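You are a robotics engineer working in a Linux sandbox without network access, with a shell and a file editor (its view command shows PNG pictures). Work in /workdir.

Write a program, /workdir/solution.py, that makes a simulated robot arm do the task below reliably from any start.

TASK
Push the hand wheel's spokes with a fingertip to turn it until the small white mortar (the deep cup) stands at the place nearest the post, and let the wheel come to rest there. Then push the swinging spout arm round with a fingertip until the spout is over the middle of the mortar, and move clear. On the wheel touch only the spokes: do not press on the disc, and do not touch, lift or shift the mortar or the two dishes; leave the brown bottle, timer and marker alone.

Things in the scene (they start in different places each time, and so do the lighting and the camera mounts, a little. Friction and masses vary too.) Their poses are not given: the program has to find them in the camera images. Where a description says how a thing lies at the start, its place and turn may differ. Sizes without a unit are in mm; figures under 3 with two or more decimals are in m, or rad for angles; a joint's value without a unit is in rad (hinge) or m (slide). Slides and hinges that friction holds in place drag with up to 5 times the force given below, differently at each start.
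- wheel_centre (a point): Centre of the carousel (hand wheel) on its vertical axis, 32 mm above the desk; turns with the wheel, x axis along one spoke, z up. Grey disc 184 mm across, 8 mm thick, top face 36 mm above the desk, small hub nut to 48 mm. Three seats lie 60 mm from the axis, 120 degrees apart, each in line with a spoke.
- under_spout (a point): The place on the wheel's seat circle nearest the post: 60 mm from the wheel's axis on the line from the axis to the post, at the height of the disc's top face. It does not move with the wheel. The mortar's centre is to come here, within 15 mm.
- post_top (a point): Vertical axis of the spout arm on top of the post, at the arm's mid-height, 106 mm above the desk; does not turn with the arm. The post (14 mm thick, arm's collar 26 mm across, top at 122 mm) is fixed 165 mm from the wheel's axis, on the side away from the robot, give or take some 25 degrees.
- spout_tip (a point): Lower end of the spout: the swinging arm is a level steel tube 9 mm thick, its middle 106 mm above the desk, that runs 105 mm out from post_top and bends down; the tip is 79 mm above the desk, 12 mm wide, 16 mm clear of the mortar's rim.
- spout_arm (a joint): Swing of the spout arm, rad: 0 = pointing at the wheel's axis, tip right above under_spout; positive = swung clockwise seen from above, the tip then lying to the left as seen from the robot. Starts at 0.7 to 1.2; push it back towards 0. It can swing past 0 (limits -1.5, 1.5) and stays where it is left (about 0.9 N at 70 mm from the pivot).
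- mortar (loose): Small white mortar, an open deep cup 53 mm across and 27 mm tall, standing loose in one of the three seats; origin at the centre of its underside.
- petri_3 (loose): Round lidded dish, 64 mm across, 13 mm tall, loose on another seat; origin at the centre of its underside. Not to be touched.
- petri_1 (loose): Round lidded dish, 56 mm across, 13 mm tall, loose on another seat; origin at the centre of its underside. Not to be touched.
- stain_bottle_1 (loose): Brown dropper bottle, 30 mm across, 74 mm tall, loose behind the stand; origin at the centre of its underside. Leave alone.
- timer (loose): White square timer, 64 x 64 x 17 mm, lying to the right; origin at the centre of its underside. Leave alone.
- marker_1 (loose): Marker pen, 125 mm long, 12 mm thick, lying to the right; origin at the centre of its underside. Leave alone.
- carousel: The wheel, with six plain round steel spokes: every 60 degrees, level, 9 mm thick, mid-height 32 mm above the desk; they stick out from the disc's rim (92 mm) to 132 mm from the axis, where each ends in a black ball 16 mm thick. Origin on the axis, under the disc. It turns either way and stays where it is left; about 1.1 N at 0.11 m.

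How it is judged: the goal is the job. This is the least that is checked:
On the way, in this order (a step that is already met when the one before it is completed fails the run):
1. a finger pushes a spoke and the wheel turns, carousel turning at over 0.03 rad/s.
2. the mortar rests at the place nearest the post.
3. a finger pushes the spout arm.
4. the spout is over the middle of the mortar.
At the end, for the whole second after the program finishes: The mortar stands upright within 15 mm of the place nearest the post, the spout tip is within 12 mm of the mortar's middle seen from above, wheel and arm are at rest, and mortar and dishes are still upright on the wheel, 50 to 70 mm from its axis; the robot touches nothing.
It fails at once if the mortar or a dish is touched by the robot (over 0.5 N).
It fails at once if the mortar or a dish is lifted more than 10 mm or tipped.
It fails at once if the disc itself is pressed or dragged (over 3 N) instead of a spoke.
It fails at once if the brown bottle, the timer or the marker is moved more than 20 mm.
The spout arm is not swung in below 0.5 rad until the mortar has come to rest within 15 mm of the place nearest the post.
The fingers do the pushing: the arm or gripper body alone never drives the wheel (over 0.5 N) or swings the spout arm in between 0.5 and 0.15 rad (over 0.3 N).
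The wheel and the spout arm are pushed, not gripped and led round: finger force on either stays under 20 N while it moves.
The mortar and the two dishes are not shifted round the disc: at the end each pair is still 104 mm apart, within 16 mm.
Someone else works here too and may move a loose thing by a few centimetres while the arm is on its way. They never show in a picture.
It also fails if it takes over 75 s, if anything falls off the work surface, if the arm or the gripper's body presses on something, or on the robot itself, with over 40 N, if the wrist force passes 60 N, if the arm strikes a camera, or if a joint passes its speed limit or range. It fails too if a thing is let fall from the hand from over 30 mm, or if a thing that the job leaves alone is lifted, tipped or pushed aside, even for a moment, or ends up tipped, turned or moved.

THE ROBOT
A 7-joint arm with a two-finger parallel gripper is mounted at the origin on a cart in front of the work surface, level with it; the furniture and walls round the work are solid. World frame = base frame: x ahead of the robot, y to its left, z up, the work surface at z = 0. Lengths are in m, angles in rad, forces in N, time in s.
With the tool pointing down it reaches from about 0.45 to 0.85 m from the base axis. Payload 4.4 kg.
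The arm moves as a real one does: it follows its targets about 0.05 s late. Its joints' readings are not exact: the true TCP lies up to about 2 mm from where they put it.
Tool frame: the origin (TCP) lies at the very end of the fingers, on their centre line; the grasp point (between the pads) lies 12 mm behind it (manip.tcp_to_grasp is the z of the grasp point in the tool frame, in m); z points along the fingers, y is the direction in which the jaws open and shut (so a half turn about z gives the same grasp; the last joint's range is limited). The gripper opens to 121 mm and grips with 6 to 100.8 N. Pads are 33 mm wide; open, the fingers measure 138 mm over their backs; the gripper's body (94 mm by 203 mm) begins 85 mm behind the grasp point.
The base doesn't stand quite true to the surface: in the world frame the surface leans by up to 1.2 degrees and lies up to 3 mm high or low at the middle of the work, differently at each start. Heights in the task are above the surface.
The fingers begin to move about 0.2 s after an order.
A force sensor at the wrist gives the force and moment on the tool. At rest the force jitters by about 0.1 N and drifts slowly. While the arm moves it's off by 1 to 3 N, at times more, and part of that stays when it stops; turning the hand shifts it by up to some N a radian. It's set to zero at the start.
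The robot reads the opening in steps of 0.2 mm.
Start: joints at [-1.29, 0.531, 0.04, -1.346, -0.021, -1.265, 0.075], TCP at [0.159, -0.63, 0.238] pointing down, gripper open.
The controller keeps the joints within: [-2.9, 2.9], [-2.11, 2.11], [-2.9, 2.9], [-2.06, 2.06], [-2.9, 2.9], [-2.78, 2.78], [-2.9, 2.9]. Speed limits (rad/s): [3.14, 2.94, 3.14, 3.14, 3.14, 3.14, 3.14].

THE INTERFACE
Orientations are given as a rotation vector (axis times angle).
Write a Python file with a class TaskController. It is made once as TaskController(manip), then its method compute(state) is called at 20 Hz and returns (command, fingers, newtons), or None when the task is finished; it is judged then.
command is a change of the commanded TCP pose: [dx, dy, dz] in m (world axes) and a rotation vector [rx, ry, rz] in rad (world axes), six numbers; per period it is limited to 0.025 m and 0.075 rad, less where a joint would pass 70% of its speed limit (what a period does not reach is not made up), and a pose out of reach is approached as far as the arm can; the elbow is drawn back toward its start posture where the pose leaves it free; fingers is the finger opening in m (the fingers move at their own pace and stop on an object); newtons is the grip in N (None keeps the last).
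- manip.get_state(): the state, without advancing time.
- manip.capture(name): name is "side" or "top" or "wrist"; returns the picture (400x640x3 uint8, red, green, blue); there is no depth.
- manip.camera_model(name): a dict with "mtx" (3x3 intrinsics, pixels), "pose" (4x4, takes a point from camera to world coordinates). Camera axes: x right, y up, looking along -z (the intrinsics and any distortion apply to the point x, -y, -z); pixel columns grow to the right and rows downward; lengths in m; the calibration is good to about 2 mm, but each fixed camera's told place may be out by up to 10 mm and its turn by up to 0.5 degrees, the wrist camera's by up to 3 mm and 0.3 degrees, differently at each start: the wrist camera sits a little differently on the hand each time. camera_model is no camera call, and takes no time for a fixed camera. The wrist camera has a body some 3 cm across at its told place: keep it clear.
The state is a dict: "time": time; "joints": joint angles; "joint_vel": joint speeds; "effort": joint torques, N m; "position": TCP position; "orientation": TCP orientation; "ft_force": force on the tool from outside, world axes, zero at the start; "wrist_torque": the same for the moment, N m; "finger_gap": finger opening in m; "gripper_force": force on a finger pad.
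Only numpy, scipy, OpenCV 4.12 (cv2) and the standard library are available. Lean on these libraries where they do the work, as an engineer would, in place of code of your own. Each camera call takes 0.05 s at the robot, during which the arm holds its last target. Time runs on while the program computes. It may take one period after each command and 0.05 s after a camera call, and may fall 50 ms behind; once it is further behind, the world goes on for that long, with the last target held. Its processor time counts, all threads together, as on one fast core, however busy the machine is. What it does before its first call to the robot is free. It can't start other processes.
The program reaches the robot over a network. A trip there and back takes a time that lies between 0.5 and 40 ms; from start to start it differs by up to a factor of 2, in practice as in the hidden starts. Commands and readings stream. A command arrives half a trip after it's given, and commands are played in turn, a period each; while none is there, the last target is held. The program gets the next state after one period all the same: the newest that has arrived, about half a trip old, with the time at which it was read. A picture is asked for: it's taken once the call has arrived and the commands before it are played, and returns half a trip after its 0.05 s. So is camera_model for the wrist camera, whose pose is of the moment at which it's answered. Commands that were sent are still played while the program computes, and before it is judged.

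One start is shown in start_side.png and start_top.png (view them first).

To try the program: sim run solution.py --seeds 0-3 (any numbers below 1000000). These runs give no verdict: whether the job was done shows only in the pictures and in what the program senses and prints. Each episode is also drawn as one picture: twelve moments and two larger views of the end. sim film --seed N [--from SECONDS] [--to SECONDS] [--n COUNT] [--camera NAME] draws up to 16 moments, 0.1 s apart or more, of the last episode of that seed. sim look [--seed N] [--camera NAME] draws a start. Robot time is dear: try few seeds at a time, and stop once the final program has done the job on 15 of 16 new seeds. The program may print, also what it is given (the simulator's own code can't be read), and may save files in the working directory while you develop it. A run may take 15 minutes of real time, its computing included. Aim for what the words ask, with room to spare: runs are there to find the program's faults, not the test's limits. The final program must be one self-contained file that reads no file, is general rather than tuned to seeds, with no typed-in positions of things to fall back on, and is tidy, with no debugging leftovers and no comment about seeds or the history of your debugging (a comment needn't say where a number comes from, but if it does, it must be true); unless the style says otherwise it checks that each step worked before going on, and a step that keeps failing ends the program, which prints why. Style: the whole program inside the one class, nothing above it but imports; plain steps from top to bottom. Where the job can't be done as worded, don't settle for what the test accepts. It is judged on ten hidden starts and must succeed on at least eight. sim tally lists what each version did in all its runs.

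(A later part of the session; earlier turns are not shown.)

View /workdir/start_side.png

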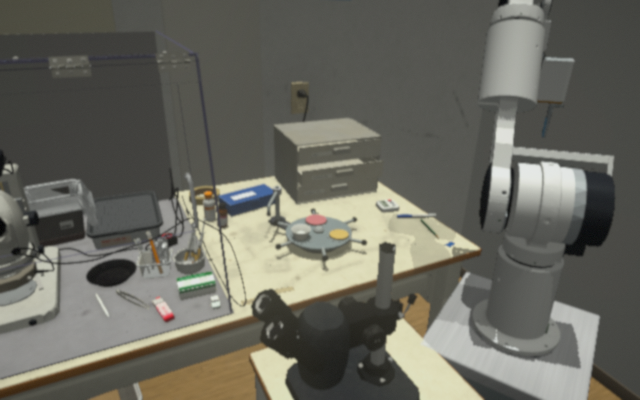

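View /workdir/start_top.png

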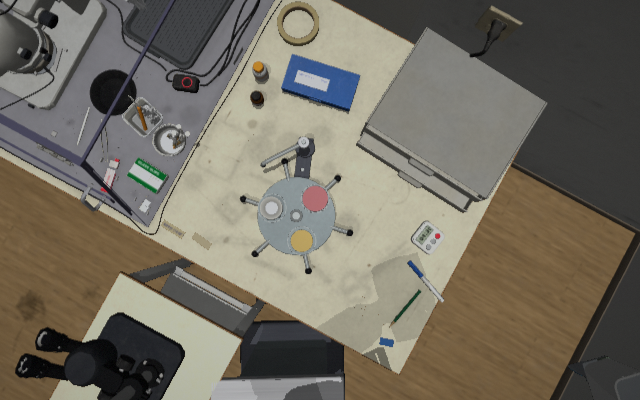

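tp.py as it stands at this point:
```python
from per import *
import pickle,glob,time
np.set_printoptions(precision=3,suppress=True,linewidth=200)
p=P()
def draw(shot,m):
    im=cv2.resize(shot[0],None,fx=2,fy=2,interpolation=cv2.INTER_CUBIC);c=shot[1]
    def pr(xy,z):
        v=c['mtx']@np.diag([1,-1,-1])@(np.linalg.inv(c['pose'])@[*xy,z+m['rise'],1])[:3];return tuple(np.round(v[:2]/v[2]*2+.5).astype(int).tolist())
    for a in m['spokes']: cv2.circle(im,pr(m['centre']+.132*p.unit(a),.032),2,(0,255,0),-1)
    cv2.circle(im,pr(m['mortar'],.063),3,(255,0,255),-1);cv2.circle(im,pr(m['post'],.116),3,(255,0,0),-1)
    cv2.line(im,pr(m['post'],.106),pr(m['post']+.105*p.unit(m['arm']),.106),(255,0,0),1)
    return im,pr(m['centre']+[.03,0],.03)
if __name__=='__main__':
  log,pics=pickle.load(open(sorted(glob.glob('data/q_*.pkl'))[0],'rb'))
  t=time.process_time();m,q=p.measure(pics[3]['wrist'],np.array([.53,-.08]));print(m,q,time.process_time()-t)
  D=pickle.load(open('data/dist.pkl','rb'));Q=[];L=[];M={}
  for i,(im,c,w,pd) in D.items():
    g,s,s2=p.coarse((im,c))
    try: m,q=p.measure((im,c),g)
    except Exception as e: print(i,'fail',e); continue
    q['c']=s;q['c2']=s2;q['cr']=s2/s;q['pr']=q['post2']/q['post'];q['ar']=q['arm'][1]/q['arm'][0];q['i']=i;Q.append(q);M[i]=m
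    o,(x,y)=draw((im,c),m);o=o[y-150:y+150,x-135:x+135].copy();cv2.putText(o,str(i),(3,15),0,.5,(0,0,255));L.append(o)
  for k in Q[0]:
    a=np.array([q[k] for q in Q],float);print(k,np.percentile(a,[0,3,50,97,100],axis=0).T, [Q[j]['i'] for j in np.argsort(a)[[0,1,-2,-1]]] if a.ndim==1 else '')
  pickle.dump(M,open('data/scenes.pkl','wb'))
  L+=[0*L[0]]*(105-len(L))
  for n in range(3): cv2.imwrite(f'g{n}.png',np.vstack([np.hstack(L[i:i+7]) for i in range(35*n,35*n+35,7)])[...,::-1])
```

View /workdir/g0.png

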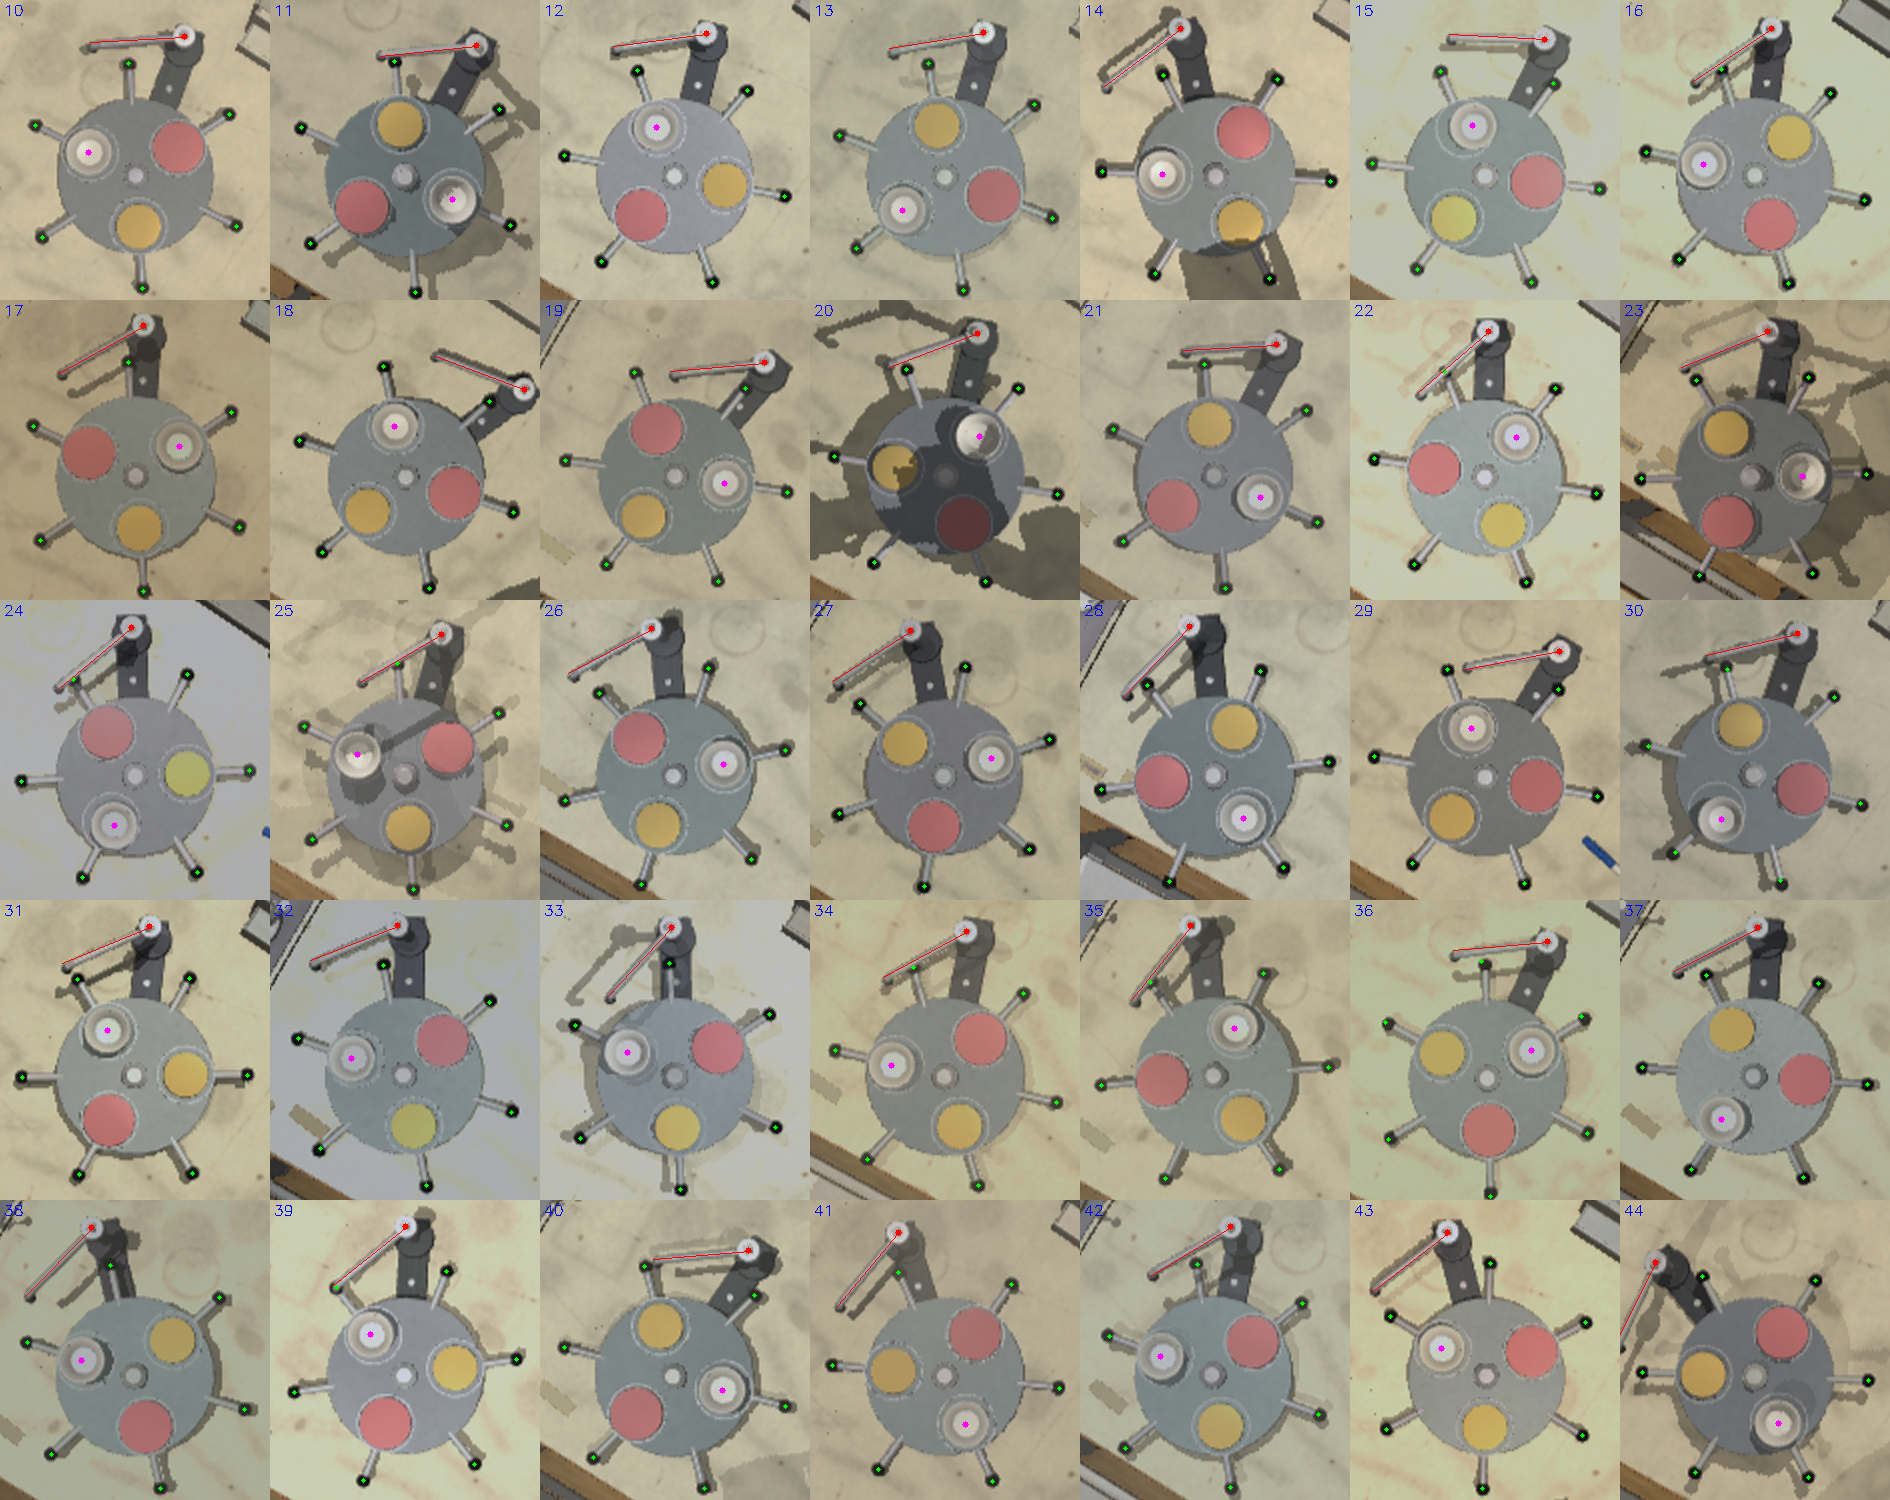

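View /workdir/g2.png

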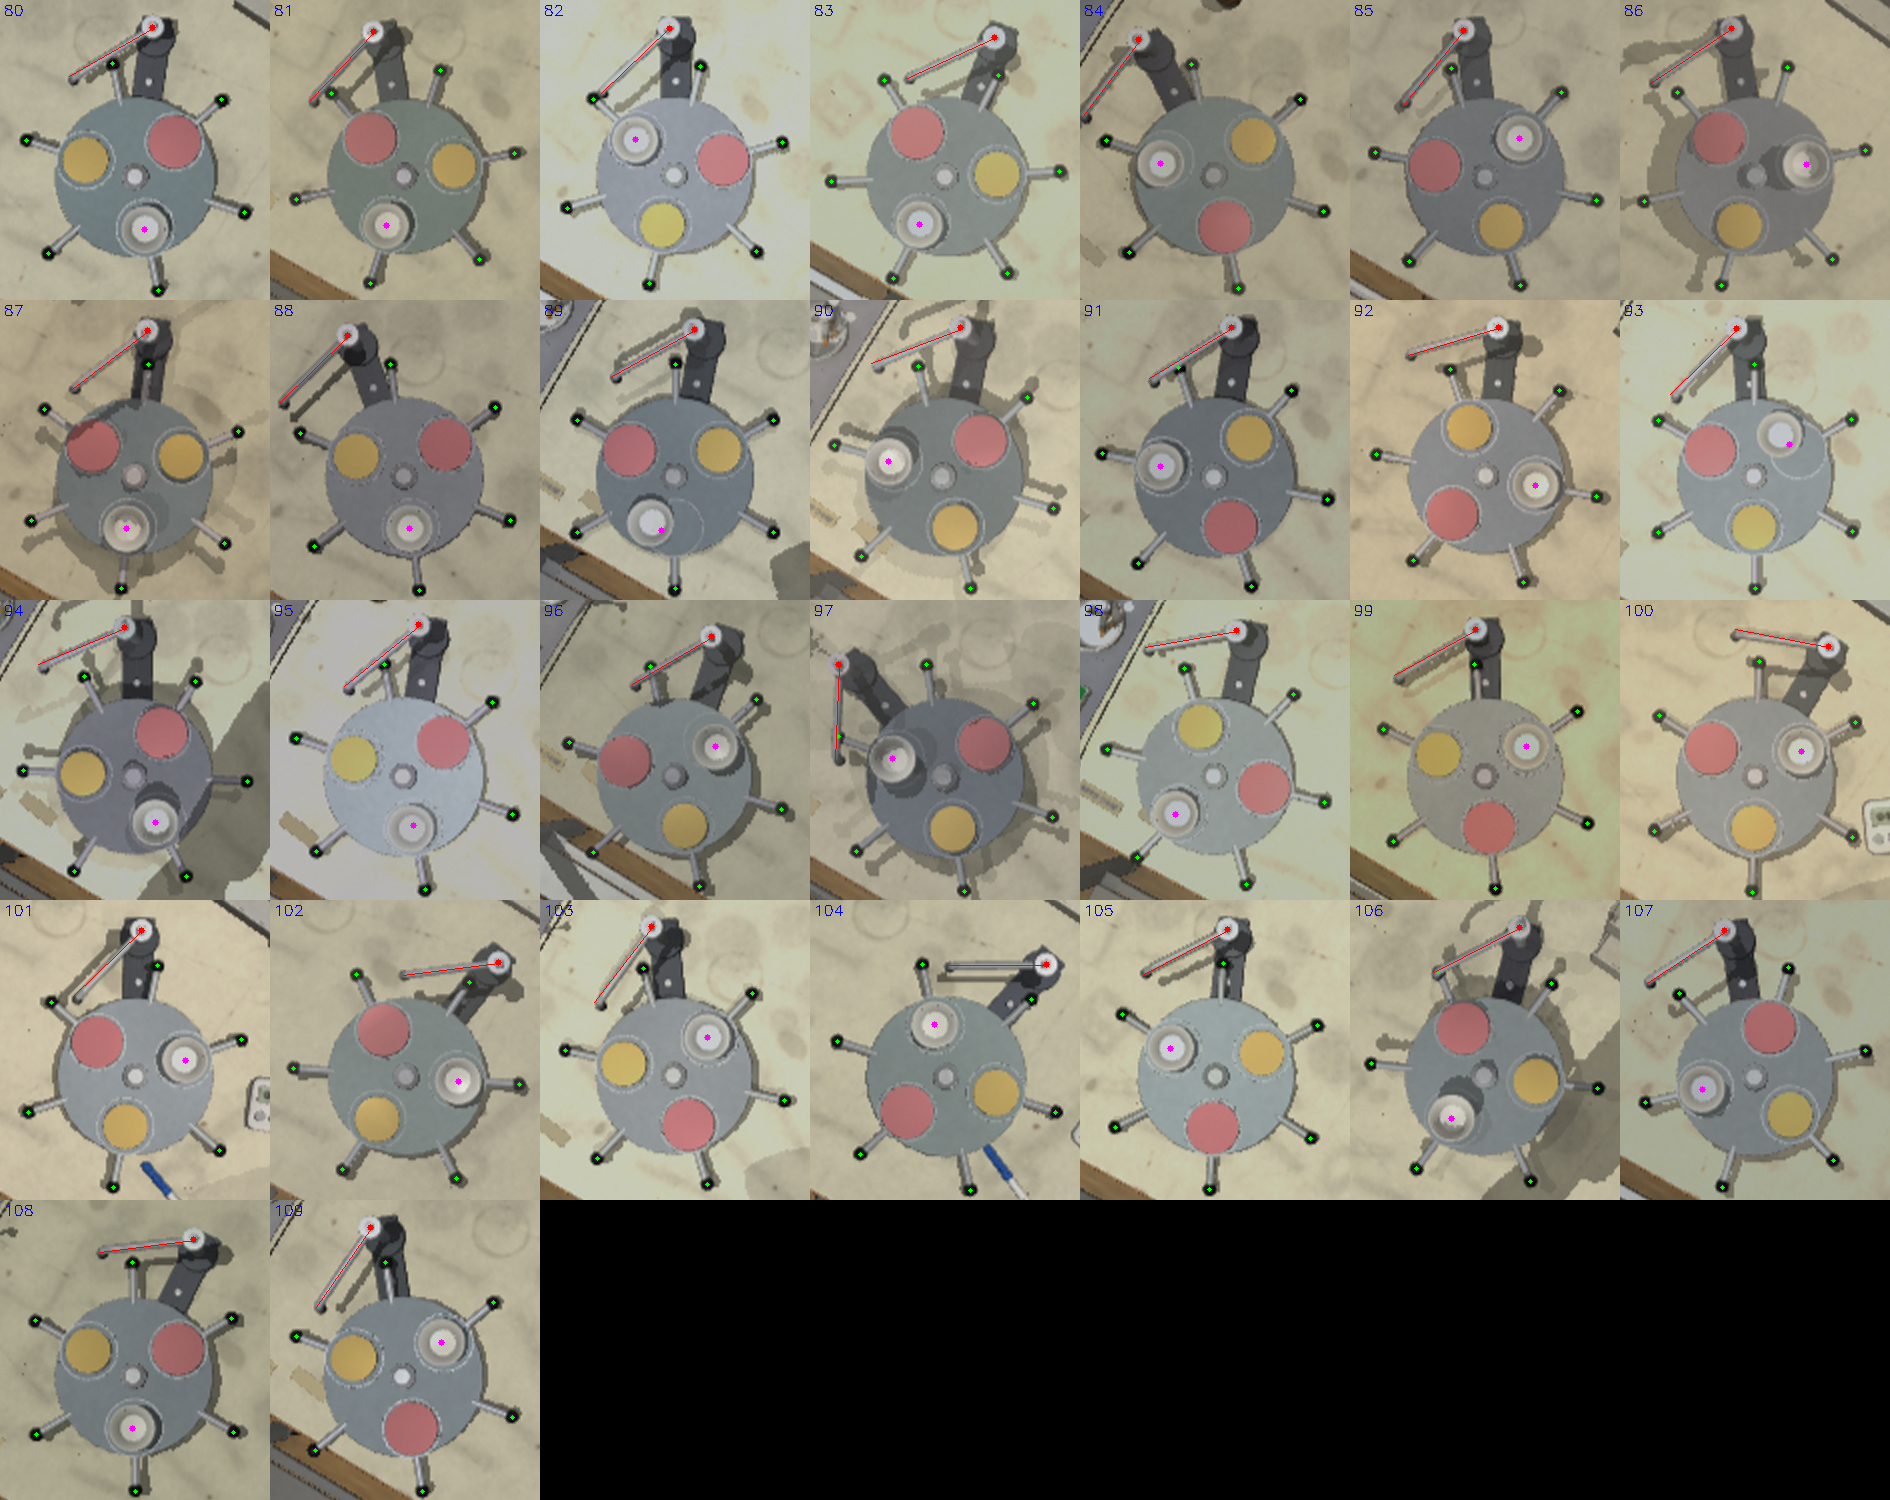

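```bash
cd /workdir; cat > clr.py <<'E'
import pickle,numpy as np,itertools
from scipy.spatial.transform import Rotation as R
M=pickle.load(open('data/scenes.pkl','rb'))
u=lambda a:np.array([np.cos(a),np.sin(a),0])
def box(x,y,z,n=7):
    return np.array(list(itertools.product(np.linspace(-x,x,n),np.linspace(-y,y,2*n),np.linspace(*z,n))))
a=np.linspace(0,6.28,12)
H=np.vstack([box(.0165,.011,(-.09,0),3),box(.047,.1015,(-.25,-.097)),box(.02,.02,(-.235,-.19),3)+[.081,-.008,0],np.c_[.06*np.cos(a),.06*np.sin(a),-.376+0*a]])
U=np.array([[.831,-.556],[.556,.831]])
def clear(p,r,m):
    P=p+r.apply(H);uv=P[:,:2]@U.T;z=P[:,2]
    wall=(0.54+0.045*(uv[:,0]-.25)-uv[:,1]).min()
    def bx(u0,v0,v1,z1): return np.linalg.norm(np.maximum(0,np.c_[u0-uv[:,0],np.maximum(v0-uv[:,1],uv[:,1]-v1),z-z1]),axis=1).min()
    dr=min(bx(.676,-.06,.228,.15),bx(.66,.03,.14,.15),bx(.695,.03,.14,.205),bx(.713,-.06,.23,.207))
    post=np.hypot(np.maximum(0,np.linalg.norm(P[:,:2]-m['post'],axis=1)-.013),np.maximum(0,z-.122)).min()
    return wall,dr,post
def pose(piv,rad,h,th,s,lean,depth,gap,tw=0):
    r=R.from_euler('ZYX',[th+np.pi/2+tw,lean,np.pi]);X,Y,Z=r.as_matrix().T
    n=np.cross(u(th),Z);n/=np.linalg.norm(n)
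    d=.0045+gap+.0165*abs(n@X)+.0085*abs(n@Y)
    return np.r_[piv,h]+rad*u(th)-s*d*n+depth*Z,r
def rep(n,A,ids):
    A=np.array(A);print(n,[ (np.round(np.sort(c)[[0,1,4]],3).tolist(),ids[c.argmin()]) for c in A.T])
ids=list(M)
for rho in(.055,.065):
 for lean in(.25,.35,.45):
  for lim in (.6,.75,.9,2):
    A=[]
    for i,m in M.items():
        home=np.arctan2(*(m['centre']-m['post'])[::-1]);sw=(home-m['arm'])
        A.append(np.min([clear(*pose(m['post'],rho,.106,home-x,1,lean,.014,.007,max(0,x-lim)),m) for x in np.linspace(sw,0,6)],axis=0))
    rep((rho,lean,lim),A,ids)
for f0,f1 in ((60,90),(65,95),(60,85),(55,85)):
  A=[]
  for i,m in M.items():
    c=m['centre'];D=np.hypot(*c);az=np.arctan2(c[1],c[0]);pd=np.arctan2(*(m['post']-c)[::-1])
    far=min(az-np.radians(np.interp(D,[.46,.57],[f0,f1])),pd-.75);B=[]
    for s in(1,-1):
      for fa in np.linspace(far,far-np.radians(70),6):
        for lean in np.linspace(0,.6,31):
            p,r=pose(c,.114,.032,fa+s*.184,s,lean,.008,0)
            if np.linalg.norm(p-.376*r.as_matrix()[:,2]-[0,0,.287])>.498:break
        B.append([*clear(p,r,m),-lean])
    A.append(np.min(B,axis=0))
  rep((f0,f1),A,ids);print(np.median(A,axis=0))
E
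python3 clr.py; python3 - <<'E'
import pickle,glob,numpy as np
log,pics=pickle.load(open(sorted(glob.glob('/workdir/data/q_*.pkl'))[0],'rb'))
for s in log[-60::4]: print(np.hypot(*s['position'][:2]).round(3),s['joints'].round(2))
E
```

```text
(0.055, 0.25, 0.6) [([-0.032, -0.002, 0.012], 84), ([0.0, 0.007, 0.009], 18), ([0.028, 0.028, 0.028], 100)]
(0.055, 0.25, 0.75) [([-0.019, -0.015, -0.002], 84), ([0.0, 0.005, 0.014], 18), ([0.029, 0.029, 0.029], 100)]
(0.055, 0.25, 0.9) [([-0.026, -0.026, -0.004], 90), ([0.007, 0.012, 0.014], 100), ([0.03, 0.031, 0.031], 100)]
(0.055, 0.25, 2) [([-0.041, -0.034, -0.023], 98), ([0.012, 0.014, 0.017], 104), ([0.033, 0.033, 0.033], 78)]
(0.055, 0.35, 0.6) [([-0.023, 0.007, 0.022], 84), ([0.005, 0.005, 0.011], 18), ([0.026, 0.026, 0.027], 100)]
(0.055, 0.35, 0.75) [([-0.009, -0.006, 0.008], 84), ([0.006, 0.009, 0.014], 100), ([0.027, 0.028, 0.028], 100)]
(0.055, 0.35, 0.9) [([-0.018, -0.017, 0.004], 98), ([0.009, 0.012, 0.022], 10), ([0.029, 0.03, 0.03], 100)]
(0.055, 0.35, 2) [([-0.034, -0.026, -0.015], 98), ([0.009, 0.012, 0.022], 10), ([0.034, 0.034, 0.034], 73)]
(0.055, 0.45, 0.6) [([-0.013, 0.017, 0.026], 84), ([0.0, 0.003, 0.013], 10), ([0.024, 0.025, 0.025], 100)]
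(0.055, 0.45, 0.75) [([0.001, 0.003, 0.018], 84), ([0.0, 0.003, 0.015], 10), ([0.026, 0.026, 0.027], 100)]
(0.055, 0.45, 0.9) [([-0.009, -0.008, 0.01], 98), ([0.0, 0.003, 0.021], 10), ([0.028, 0.029, 0.029], 100)]
(0.055, 0.45, 2) [([-0.028, -0.018, -0.007], 98), ([0.0, 0.003, 0.021], 10), ([0.034, 0.034, 0.034], 78)]
(0.065, 0.25, 0.6) [([-0.033, -0.01, 0.006], 84), ([0.0, 0.014, 0.019], 18), ([0.036, 0.036, 0.036], 100)]
(0.065, 0.25, 0.75) [([-0.023, -0.02, -0.008], 98), ([0.002, 0.013, 0.021], 18), ([0.037, 0.038, 0.038], 100)]
(0.065, 0.25, 0.9) [([-0.034, -0.032, -0.01], 98), ([0.011, 0.015, 0.021], 100), ([0.039, 0.039, 0.04], 100)]
(0.065, 0.25, 2) [([-0.048, -0.04, -0.03], 98), ([0.018, 0.02, 0.024], 104), ([0.043, 0.043, 0.043], 23)]
(0.065, 0.35, 0.6) [([-0.024, -0.001, 0.016], 84), ([0.005, 0.013, 0.019], 18), ([0.034, 0.034, 0.034], 100)]
(0.065, 0.35, 0.75) [([-0.014, -0.011, 0.002], 98), ([0.012, 0.013, 0.019], 18), ([0.036, 0.036, 0.036], 100)]
(0.065, 0.35, 0.9) [([-0.025, -0.023, -0.001], 98), ([0.013, 0.016, 0.027], 10), ([0.038, 0.038, 0.039], 100)]
(0.065, 0.35, 2) [([-0.042, -0.032, -0.022], 98), ([0.013, 0.016, 0.029], 10), ([0.043, 0.043, 0.043], 31)]
(0.065, 0.45, 0.6) [([-0.014, 0.009, 0.021], 84), ([0.009, 0.01, 0.019], 10), ([0.032, 0.032, 0.033], 100)]
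(0.065, 0.45, 0.75) [([-0.005, -0.001, 0.012], 98), ([0.009, 0.01, 0.022], 10), ([0.034, 0.035, 0.035], 100)]
(0.065, 0.45, 0.9) [([-0.017, -0.014, 0.009], 98), ([0.009, 0.01, 0.022], 10), ([0.037, 0.037, 0.038], 100)]
(0.065, 0.45, 2) [([-0.035, -0.024, -0.013], 98), ([0.009, 0.01, 0.022], 10), ([0.043, 0.043, 0.043], 93)]
(60, 90) [([0.127, 0.133, 0.147], 98), ([0.0, 0.0, 0.004], 51), ([0.05, 0.05, 0.051], 102), ([-0.58, -0.4, -0.36], 18)]
[ 0.24752361  0.04382413  0.08457035 -0.3       ]
(65, 95) [([0.132, 0.139, 0.156], 98), ([0.01, 0.012, 0.016], 51), ([0.05, 0.051, 0.052], 18), ([-0.58, -0.4, -0.38], 18)]
[ 0.25296493  0.05111888  0.08618637 -0.38      ]
(60, 85) [([0.123, 0.129, 0.144], 98), ([0.0, 0.0, 0.0], 10), ([0.05, 0.05, 0.05], 102), ([-0.58, -0.4, -0.36], 18)]
[ 0.24563794  0.03879213  0.08383201 -0.26      ]
(55, 85) [([0.121, 0.128, 0.138], 98), ([0.0, 0.0, 0.0], 10), ([0.05, 0.05, 0.05], 102), ([-0.58, -0.4, -0.36], 18)]
[ 0.2423308   0.03731198  0.08256583 -0.24      ]
0.511 [-0.3   0.42 -0.04 -1.88  0.02 -0.84 -0.35]
0.505 [-0.3   0.42 -0.04 -1.89  0.02 -0.83 -0.35]
0.495 [-0.29  0.4  -0.05 -1.91  0.03 -0.82 -0.36]
0.481 [-0.28  0.38 -0.06 -1.95  0.03 -0.81 -0.36]
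0.465 [-0.27  0.36 -0.08 -1.98  0.04 -0.8  -0.37]
0.447 [-0.25  0.34 -0.11 -2.02  0.05 -0.78 -0.39]
0.429 [-0.18  0.34 -0.2  -2.04  0.1  -0.77 -0.44]
0.41 [-0.03  0.35 -0.39 -2.05  0.19 -0.77 -0.53]
0.392 [ 0.13  0.4  -0.59 -2.05  0.32 -0.77 -0.66]
0.375 [ 0.27  0.47 -0.8  -2.05  0.47 -0.8  -0.82]
0.36 [ 0.37  0.57 -1.   -2.05  0.65 -0.86 -1.  ]
0.348 [ 0.43  0.71 -1.19 -2.06  0.83 -0.97 -1.21]
0.34 [ 0.43  0.9  -1.39 -2.06  1.02 -1.14 -1.44]
0.335 [ 0.37  1.14 -1.59 -2.06  1.17 -1.37 -1.64]
0.337 [ 0.37  1.11 -1.57 -2.06  1.17 -1.37 -1.64]
```

```bash
cd /workdir; cat > clr2.py <<'E'
exec(open('clr.py').read().split('for rho in')[0])
def armclear(p,r,m):
    P=p+r.apply(H);d=P[:,:2]-m['post'];e=u(m['arm'])[:2];t=np.clip(d@e,0,.105)
    return np.hypot(np.linalg.norm(d-t[:,None]*e,axis=1),np.maximum(0,P[:,2]-.106)).min()-.005
for cut in (-.06,-.02):
 for (rhoL,leanL,dirL),(rhoR,leanR) in [((.055,.4,149),(.075,0.)),((.06,.45,149),(.07,0.1)),((.06,.45,155),(.075,0.2))]:
    A=[]
    for i,m in M.items():
        home=np.arctan2(*(m['centre']-m['post'])[::-1])%(2*np.pi);sw=(home-m['arm'])%(2*np.pi)
        left=np.arctan2(*m['post'][::-1])>cut
        A.append(np.min([clear(*(pose(m['post'],rhoL,.106,home-x,1,leanL,.014,.007,max(0,min(home,np.radians(dirL))-home+x)) if left else pose(m['post'],rhoR,.106,home-x,1,leanR,.012,.007)),m) for x in np.linspace(sw,0,6)],axis=0))
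    rep((cut,rhoL,leanL,dirL,rhoR,leanR),A,ids)
for cut in (-.08,-.04):
 for f0,f1 in ((60,90),(55,85),(55,80)):
  A=[]
  for i,m in M.items():
    c=m['centre'];D=np.hypot(*c);az=np.arctan2(c[1],c[0]);pd=np.arctan2(*(m['post']-c)[::-1])
    side=1 if az<cut else -1
    far=az+side*max(np.radians(np.interp(D,[.46,.57],[f0,f1])),side*(pd-az)+(1.15 if side>0 else .75));B=[]
    for s in(1,-1):
      for fa in np.linspace(far,far+side*np.radians(70),6):
        for lean in np.linspace(0,.6,31):
            p,r=pose(c,.114,.032,fa+s*.184,s,-side*lean,.008,0)
            if side>0: r=r*R.from_euler('z',np.pi)
            if np.linalg.norm(p-.376*r.as_matrix()[:,2]-[0,0,.287])>.498:break
        B.append([*clear(p,r,m),armclear(p,r,m),-lean])
    A.append(np.min(B,axis=0))
  rep((cut,f0,f1),A,ids);print(np.median(A,axis=0))
E
python3 clr2.py
```

```text
(-0.06, 0.055, 0.4, 149, 0.075, 0.0) [([0.007, 0.025, 0.033], 84), ([0.005, 0.02, 0.041], 18), ([0.024, 0.024, 0.025], 98)]
(-0.06, 0.06, 0.45, 149, 0.07, 0.1) [([0.015, 0.022, 0.029], 84), ([0.011, 0.017, 0.036], 18), ([0.027, 0.027, 0.028], 98)]
(-0.06, 0.06, 0.45, 155, 0.075, 0.2) [([0.014, 0.021, 0.028], 84), ([0.022, 0.023, 0.033], 18), ([0.027, 0.027, 0.027], 55)]
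(-0.02, 0.055, 0.4, 149, 0.075, 0.0) [([0.007, 0.025, 0.033], 84), ([0.005, 0.02, 0.041], 18), ([0.024, 0.024, 0.025], 98)]
(-0.02, 0.06, 0.45, 149, 0.07, 0.1) [([0.015, 0.022, 0.029], 84), ([0.011, 0.017, 0.036], 18), ([0.027, 0.027, 0.028], 98)]
(-0.02, 0.06, 0.45, 155, 0.075, 0.2) [([0.014, 0.021, 0.028], 84), ([0.022, 0.023, 0.033], 18), ([0.027, 0.027, 0.027], 55)]
(-0.08, 60, 90) [([0.08, 0.081, 0.088], 106), ([0.015, 0.02, 0.034], 13), ([0.05, 0.05, 0.051], 19), ([0.01, 0.011, 0.013], 101), ([-0.6, -0.6, -0.54], 69)]
[ 0.18528274  0.08281821  0.08395992  0.06783665 -0.3       ]
(-0.08, 55, 85) [([0.076, 0.077, 0.087], 106), ([0.015, 0.019, 0.026], 13), ([0.05, 0.05, 0.051], 19), ([0.01, 0.01, 0.012], 72), ([-0.6, -0.6, -0.54], 69)]
[ 0.17786859  0.07667032  0.08229688  0.06365283 -0.24      ]
(-0.08, 55, 80) [([0.073, 0.076, 0.087], 106), ([0.009, 0.012, 0.022], 79), ([0.05, 0.05, 0.051], 19), ([0.01, 0.01, 0.012], 33), ([-0.6, -0.6, -0.54], 69)]
[ 0.17524019  0.0757848   0.08133446  0.06222381 -0.22      ]
(-0.04, 60, 90) [([0.061, 0.064, 0.068], 92), ([0.03, 0.037, 0.041], 79), ([0.05, 0.051, 0.055], 19), ([0.01, 0.011, 0.012], 101), ([-0.6, -0.6, -0.54], 69)]
[ 0.15551832  0.10253226  0.08422691  0.06466161 -0.3       ]
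(-0.04, 55, 85) [([0.058, 0.065, 0.068], 92), ([0.019, 0.028, 0.031], 79), ([0.05, 0.05, 0.051], 19), ([0.01, 0.01, 0.011], 72), ([-0.6, -0.6, -0.54], 69)]
[ 0.15595723  0.10290143  0.08256583  0.05994962 -0.24      ]
(-0.04, 55, 80) [([0.058, 0.065, 0.068], 92), ([0.009, 0.022, 0.024], 79), ([0.05, 0.05, 0.051], 19), ([0.01, 0.01, 0.011], 33), ([-0.6, -0.6, -0.54], 69)]
[ 0.15472837  0.10331705  0.08139257  0.05903713 -0.23      ]
```

```bash
cd /workdir; cat > clr3.py <<'E'
exec(open('clr2.py').read().split('for cut in')[0])
H=np.vstack([H,box(.022,.045,(-.097,-.085),4)])
for cut in (-.12,-.09,-.06,-.03):
 for f0,f1 in ((60,90),(55,85)):
  A=[]
  for i,m in M.items():
    c=m['centre'];D=np.hypot(*c);az=np.arctan2(c[1],c[0]);pd=np.arctan2(*(m['post']-c)[::-1])
    side=1 if np.arctan2(*m['post'][::-1])<cut else -1
    far=az+side*max(np.radians(np.interp(D,[.46,.57],[f0,f1])),side*(pd-az)+(1.25 if side>0 else .75));B=[]
    for s in(1,-1):
      for fa in np.linspace(far,far+side*np.radians(68),6):
        for lean in np.linspace(0,.36,19):
            p,r=pose(c,.114,.032,fa+s*.184,s,-side*lean,.008,0)
            if side>0: r=r*R.from_euler('z',np.pi)
            d=np.linalg.norm(p-.376*r.as_matrix()[:,2]-[0,0,.287])
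            if d>.498:break
        B.append([*clear(p,r,m),armclear(p,r,m),d-.498])
    A.append(np.min(B,axis=0))
  rep((cut,f0,f1),A,ids)
E
python3 clr3.py
```

```text
(-0.12, 60, 90) [([0.067, 0.076, 0.082], 13), ([0.0, 0.004, 0.01], 56), ([0.05, 0.051, 0.061], 19), ([0.015, 0.015, 0.02], 22), ([-0.053, -0.045, -0.012], 86)]
(-0.12, 55, 85) [([0.065, 0.075, 0.08], 13), ([0.0, 0.0, 0.0], 14), ([0.05, 0.05, 0.051], 19), ([0.015, 0.015, 0.02], 22), ([-0.053, -0.045, -0.012], 86)]
(-0.09, 60, 90) [([0.0, 0.038, 0.076], 19), ([0.0, 0.004, 0.014], 56), ([0.051, 0.051, 0.063], 40), ([0.015, 0.015, 0.016], 33), ([-0.053, -0.045, -0.018], 86)]
(-0.09, 55, 85) [([-0.003, 0.036, 0.075], 19), ([0.0, 0.0, 0.005], 14), ([0.05, 0.051, 0.054], 21), ([0.015, 0.015, 0.016], 33), ([-0.053, -0.045, -0.018], 86)]
(-0.06, 60, 90) [([0.0, 0.009, 0.026], 19), ([0.009, 0.027, 0.037], 41), ([0.051, 0.055, 0.071], 96), ([0.015, 0.015, 0.016], 33), ([-0.053, -0.045, -0.035], 86)]
(-0.06, 55, 85) [([-0.003, 0.006, 0.023], 19), ([0.0, 0.019, 0.028], 41), ([0.051, 0.051, 0.065], 23), ([0.015, 0.015, 0.016], 33), ([-0.053, -0.045, -0.035], 86)]
(-0.03, 60, 90) [([0.0, 0.009, 0.026], 19), ([0.009, 0.027, 0.037], 41), ([0.051, 0.055, 0.071], 96), ([0.015, 0.015, 0.016], 33), ([-0.053, -0.045, -0.035], 86)]
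(-0.03, 55, 85) [([-0.003, 0.006, 0.023], 19), ([0.0, 0.019, 0.028], 41), ([0.051, 0.051, 0.065], 23), ([0.015, 0.015, 0.015], 87), ([-0.053, -0.045, -0.035], 86)]
```

```bash
cd /workdir; cat > clr4.py <<'E'
exec(open('clr2.py').read().split('for cut in')[0])
H=np.vstack([H,box(.022,.045,(-.097,-.085),4)])
f0,f1=60,90
T={1:[],-1:[]};F=[]
for i,m in M.items():
    c=m['centre'];D=np.hypot(*c);az=np.arctan2(c[1],c[0]);pd=np.arctan2(*(m['post']-c)[::-1]);F.append([az,pd-az,D-.51])
    for side in(1,-1):
      far=az+side*max(np.radians(np.interp(D,[.46,.57],[f0,f1])),side*(pd-az)+(1.25 if side>0 else .75));B=[]
      for s in(1,-1):
        for fa in np.linspace(far,far+side*np.radians(68),4):
          for lean in np.linspace(0,.36,19):
            p,r=pose(c,.114,.032,fa+s*.184,s,-side*lean,.008,0)
            if side>0: r=r*R.from_euler('z',np.pi)
            d=np.linalg.norm(p-.376*r.as_matrix()[:,2]-[0,0,.287])
            if d>.498:break
          B.append([*clear(p,r,m),armclear(p,r,m),d-.498])
      T[side].append(np.min(B,axis=0))
F=np.array(F);res=[]
for k in (0,.1,.2,.3,.4,.5):
  for kd in (0,-.5,-1,-1.5,-2):
    for cut in np.arange(-.2,.01,.02):
      L=F@[1,k,kd]<cut;A=np.where(L[:,None],T[1],T[-1]);sc=np.minimum(A[:,:2].min(1)-.02,A[:,4]+.03)
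      res.append((np.minimum(sc,.005).mean(),k,kd,cut,A.min(0).round(3),np.sort(A[:,4])[:4].round(3),np.array(ids)[np.argsort(A[:,4])[:4]],np.array(ids)[np.argsort(A[:,:2].min(1))[:4]]))
res.sort(key=lambda r:-r[0])
for r in res[:8]:print(r)
E
python3 clr4.py
```

```text
(np.float64(0.004001573859512577), 0, -1, np.float64(-0.08000000000000007), array([ 0.061,  0.027,  0.05 ,  0.015, -0.053]), array([-0.053, -0.045, -0.041, -0.041]), array([ 86, 101,  67,  74]), array([73, 79, 88, 69]))
(np.float64(0.004001573859512577), 0.1, -0.5, np.float64(-0.08000000000000007), array([ 0.061,  0.027,  0.05 ,  0.015, -0.053]), array([-0.053, -0.045, -0.041, -0.041]), array([ 86, 101,  67,  74]), array([73, 79, 88, 69]))
(np.float64(0.004001573859512577), 0.1, -0.5, np.float64(-0.06000000000000008), array([ 0.061,  0.027,  0.05 ,  0.015, -0.053]), array([-0.053, -0.045, -0.041, -0.041]), array([ 86, 101,  67,  74]), array([73, 79, 88, 69]))
(np.float64(0.004001573859512577), 0.1, -1, np.float64(-0.08000000000000007), array([ 0.061,  0.027,  0.05 ,  0.015, -0.053]), array([-0.053, -0.045, -0.041, -0.041]), array([ 86, 101,  67,  74]), array([73, 79, 88, 69]))
(np.float64(0.004001573859512577), 0.1, -1.5, np.float64(-0.10000000000000006), array([ 0.061,  0.027,  0.05 ,  0.015, -0.053]), array([-0.053, -0.045, -0.041, -0.041]), array([ 86, 101,  67,  74]), array([20, 73, 79, 88]))
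(np.float64(0.00396225149801994), 0, -2, np.float64(-0.10000000000000006), array([ 0.023,  0.023,  0.05 ,  0.015, -0.053]), array([-0.053, -0.045, -0.041, -0.041]), array([ 86, 101,  67,  74]), array([79, 12, 66, 20]))
(np.float64(0.003952794393286336), 0.1, 0, np.float64(-0.08000000000000007), array([ 0.067,  0.02 ,  0.05 ,  0.015, -0.053]), array([-0.053, -0.045, -0.041, -0.041]), array([ 86, 101,  67,  74]), array([92, 73, 79, 88]))
(np.float64(0.003952794393286336), 0.1, -1, np.float64(-0.10000000000000006), array([ 0.067,  0.02 ,  0.05 ,  0.015, -0.053]), array([-0.053, -0.045, -0.041, -0.041]), array([ 86, 101,  67,  74]), array([92, 73, 79, 88]))
```

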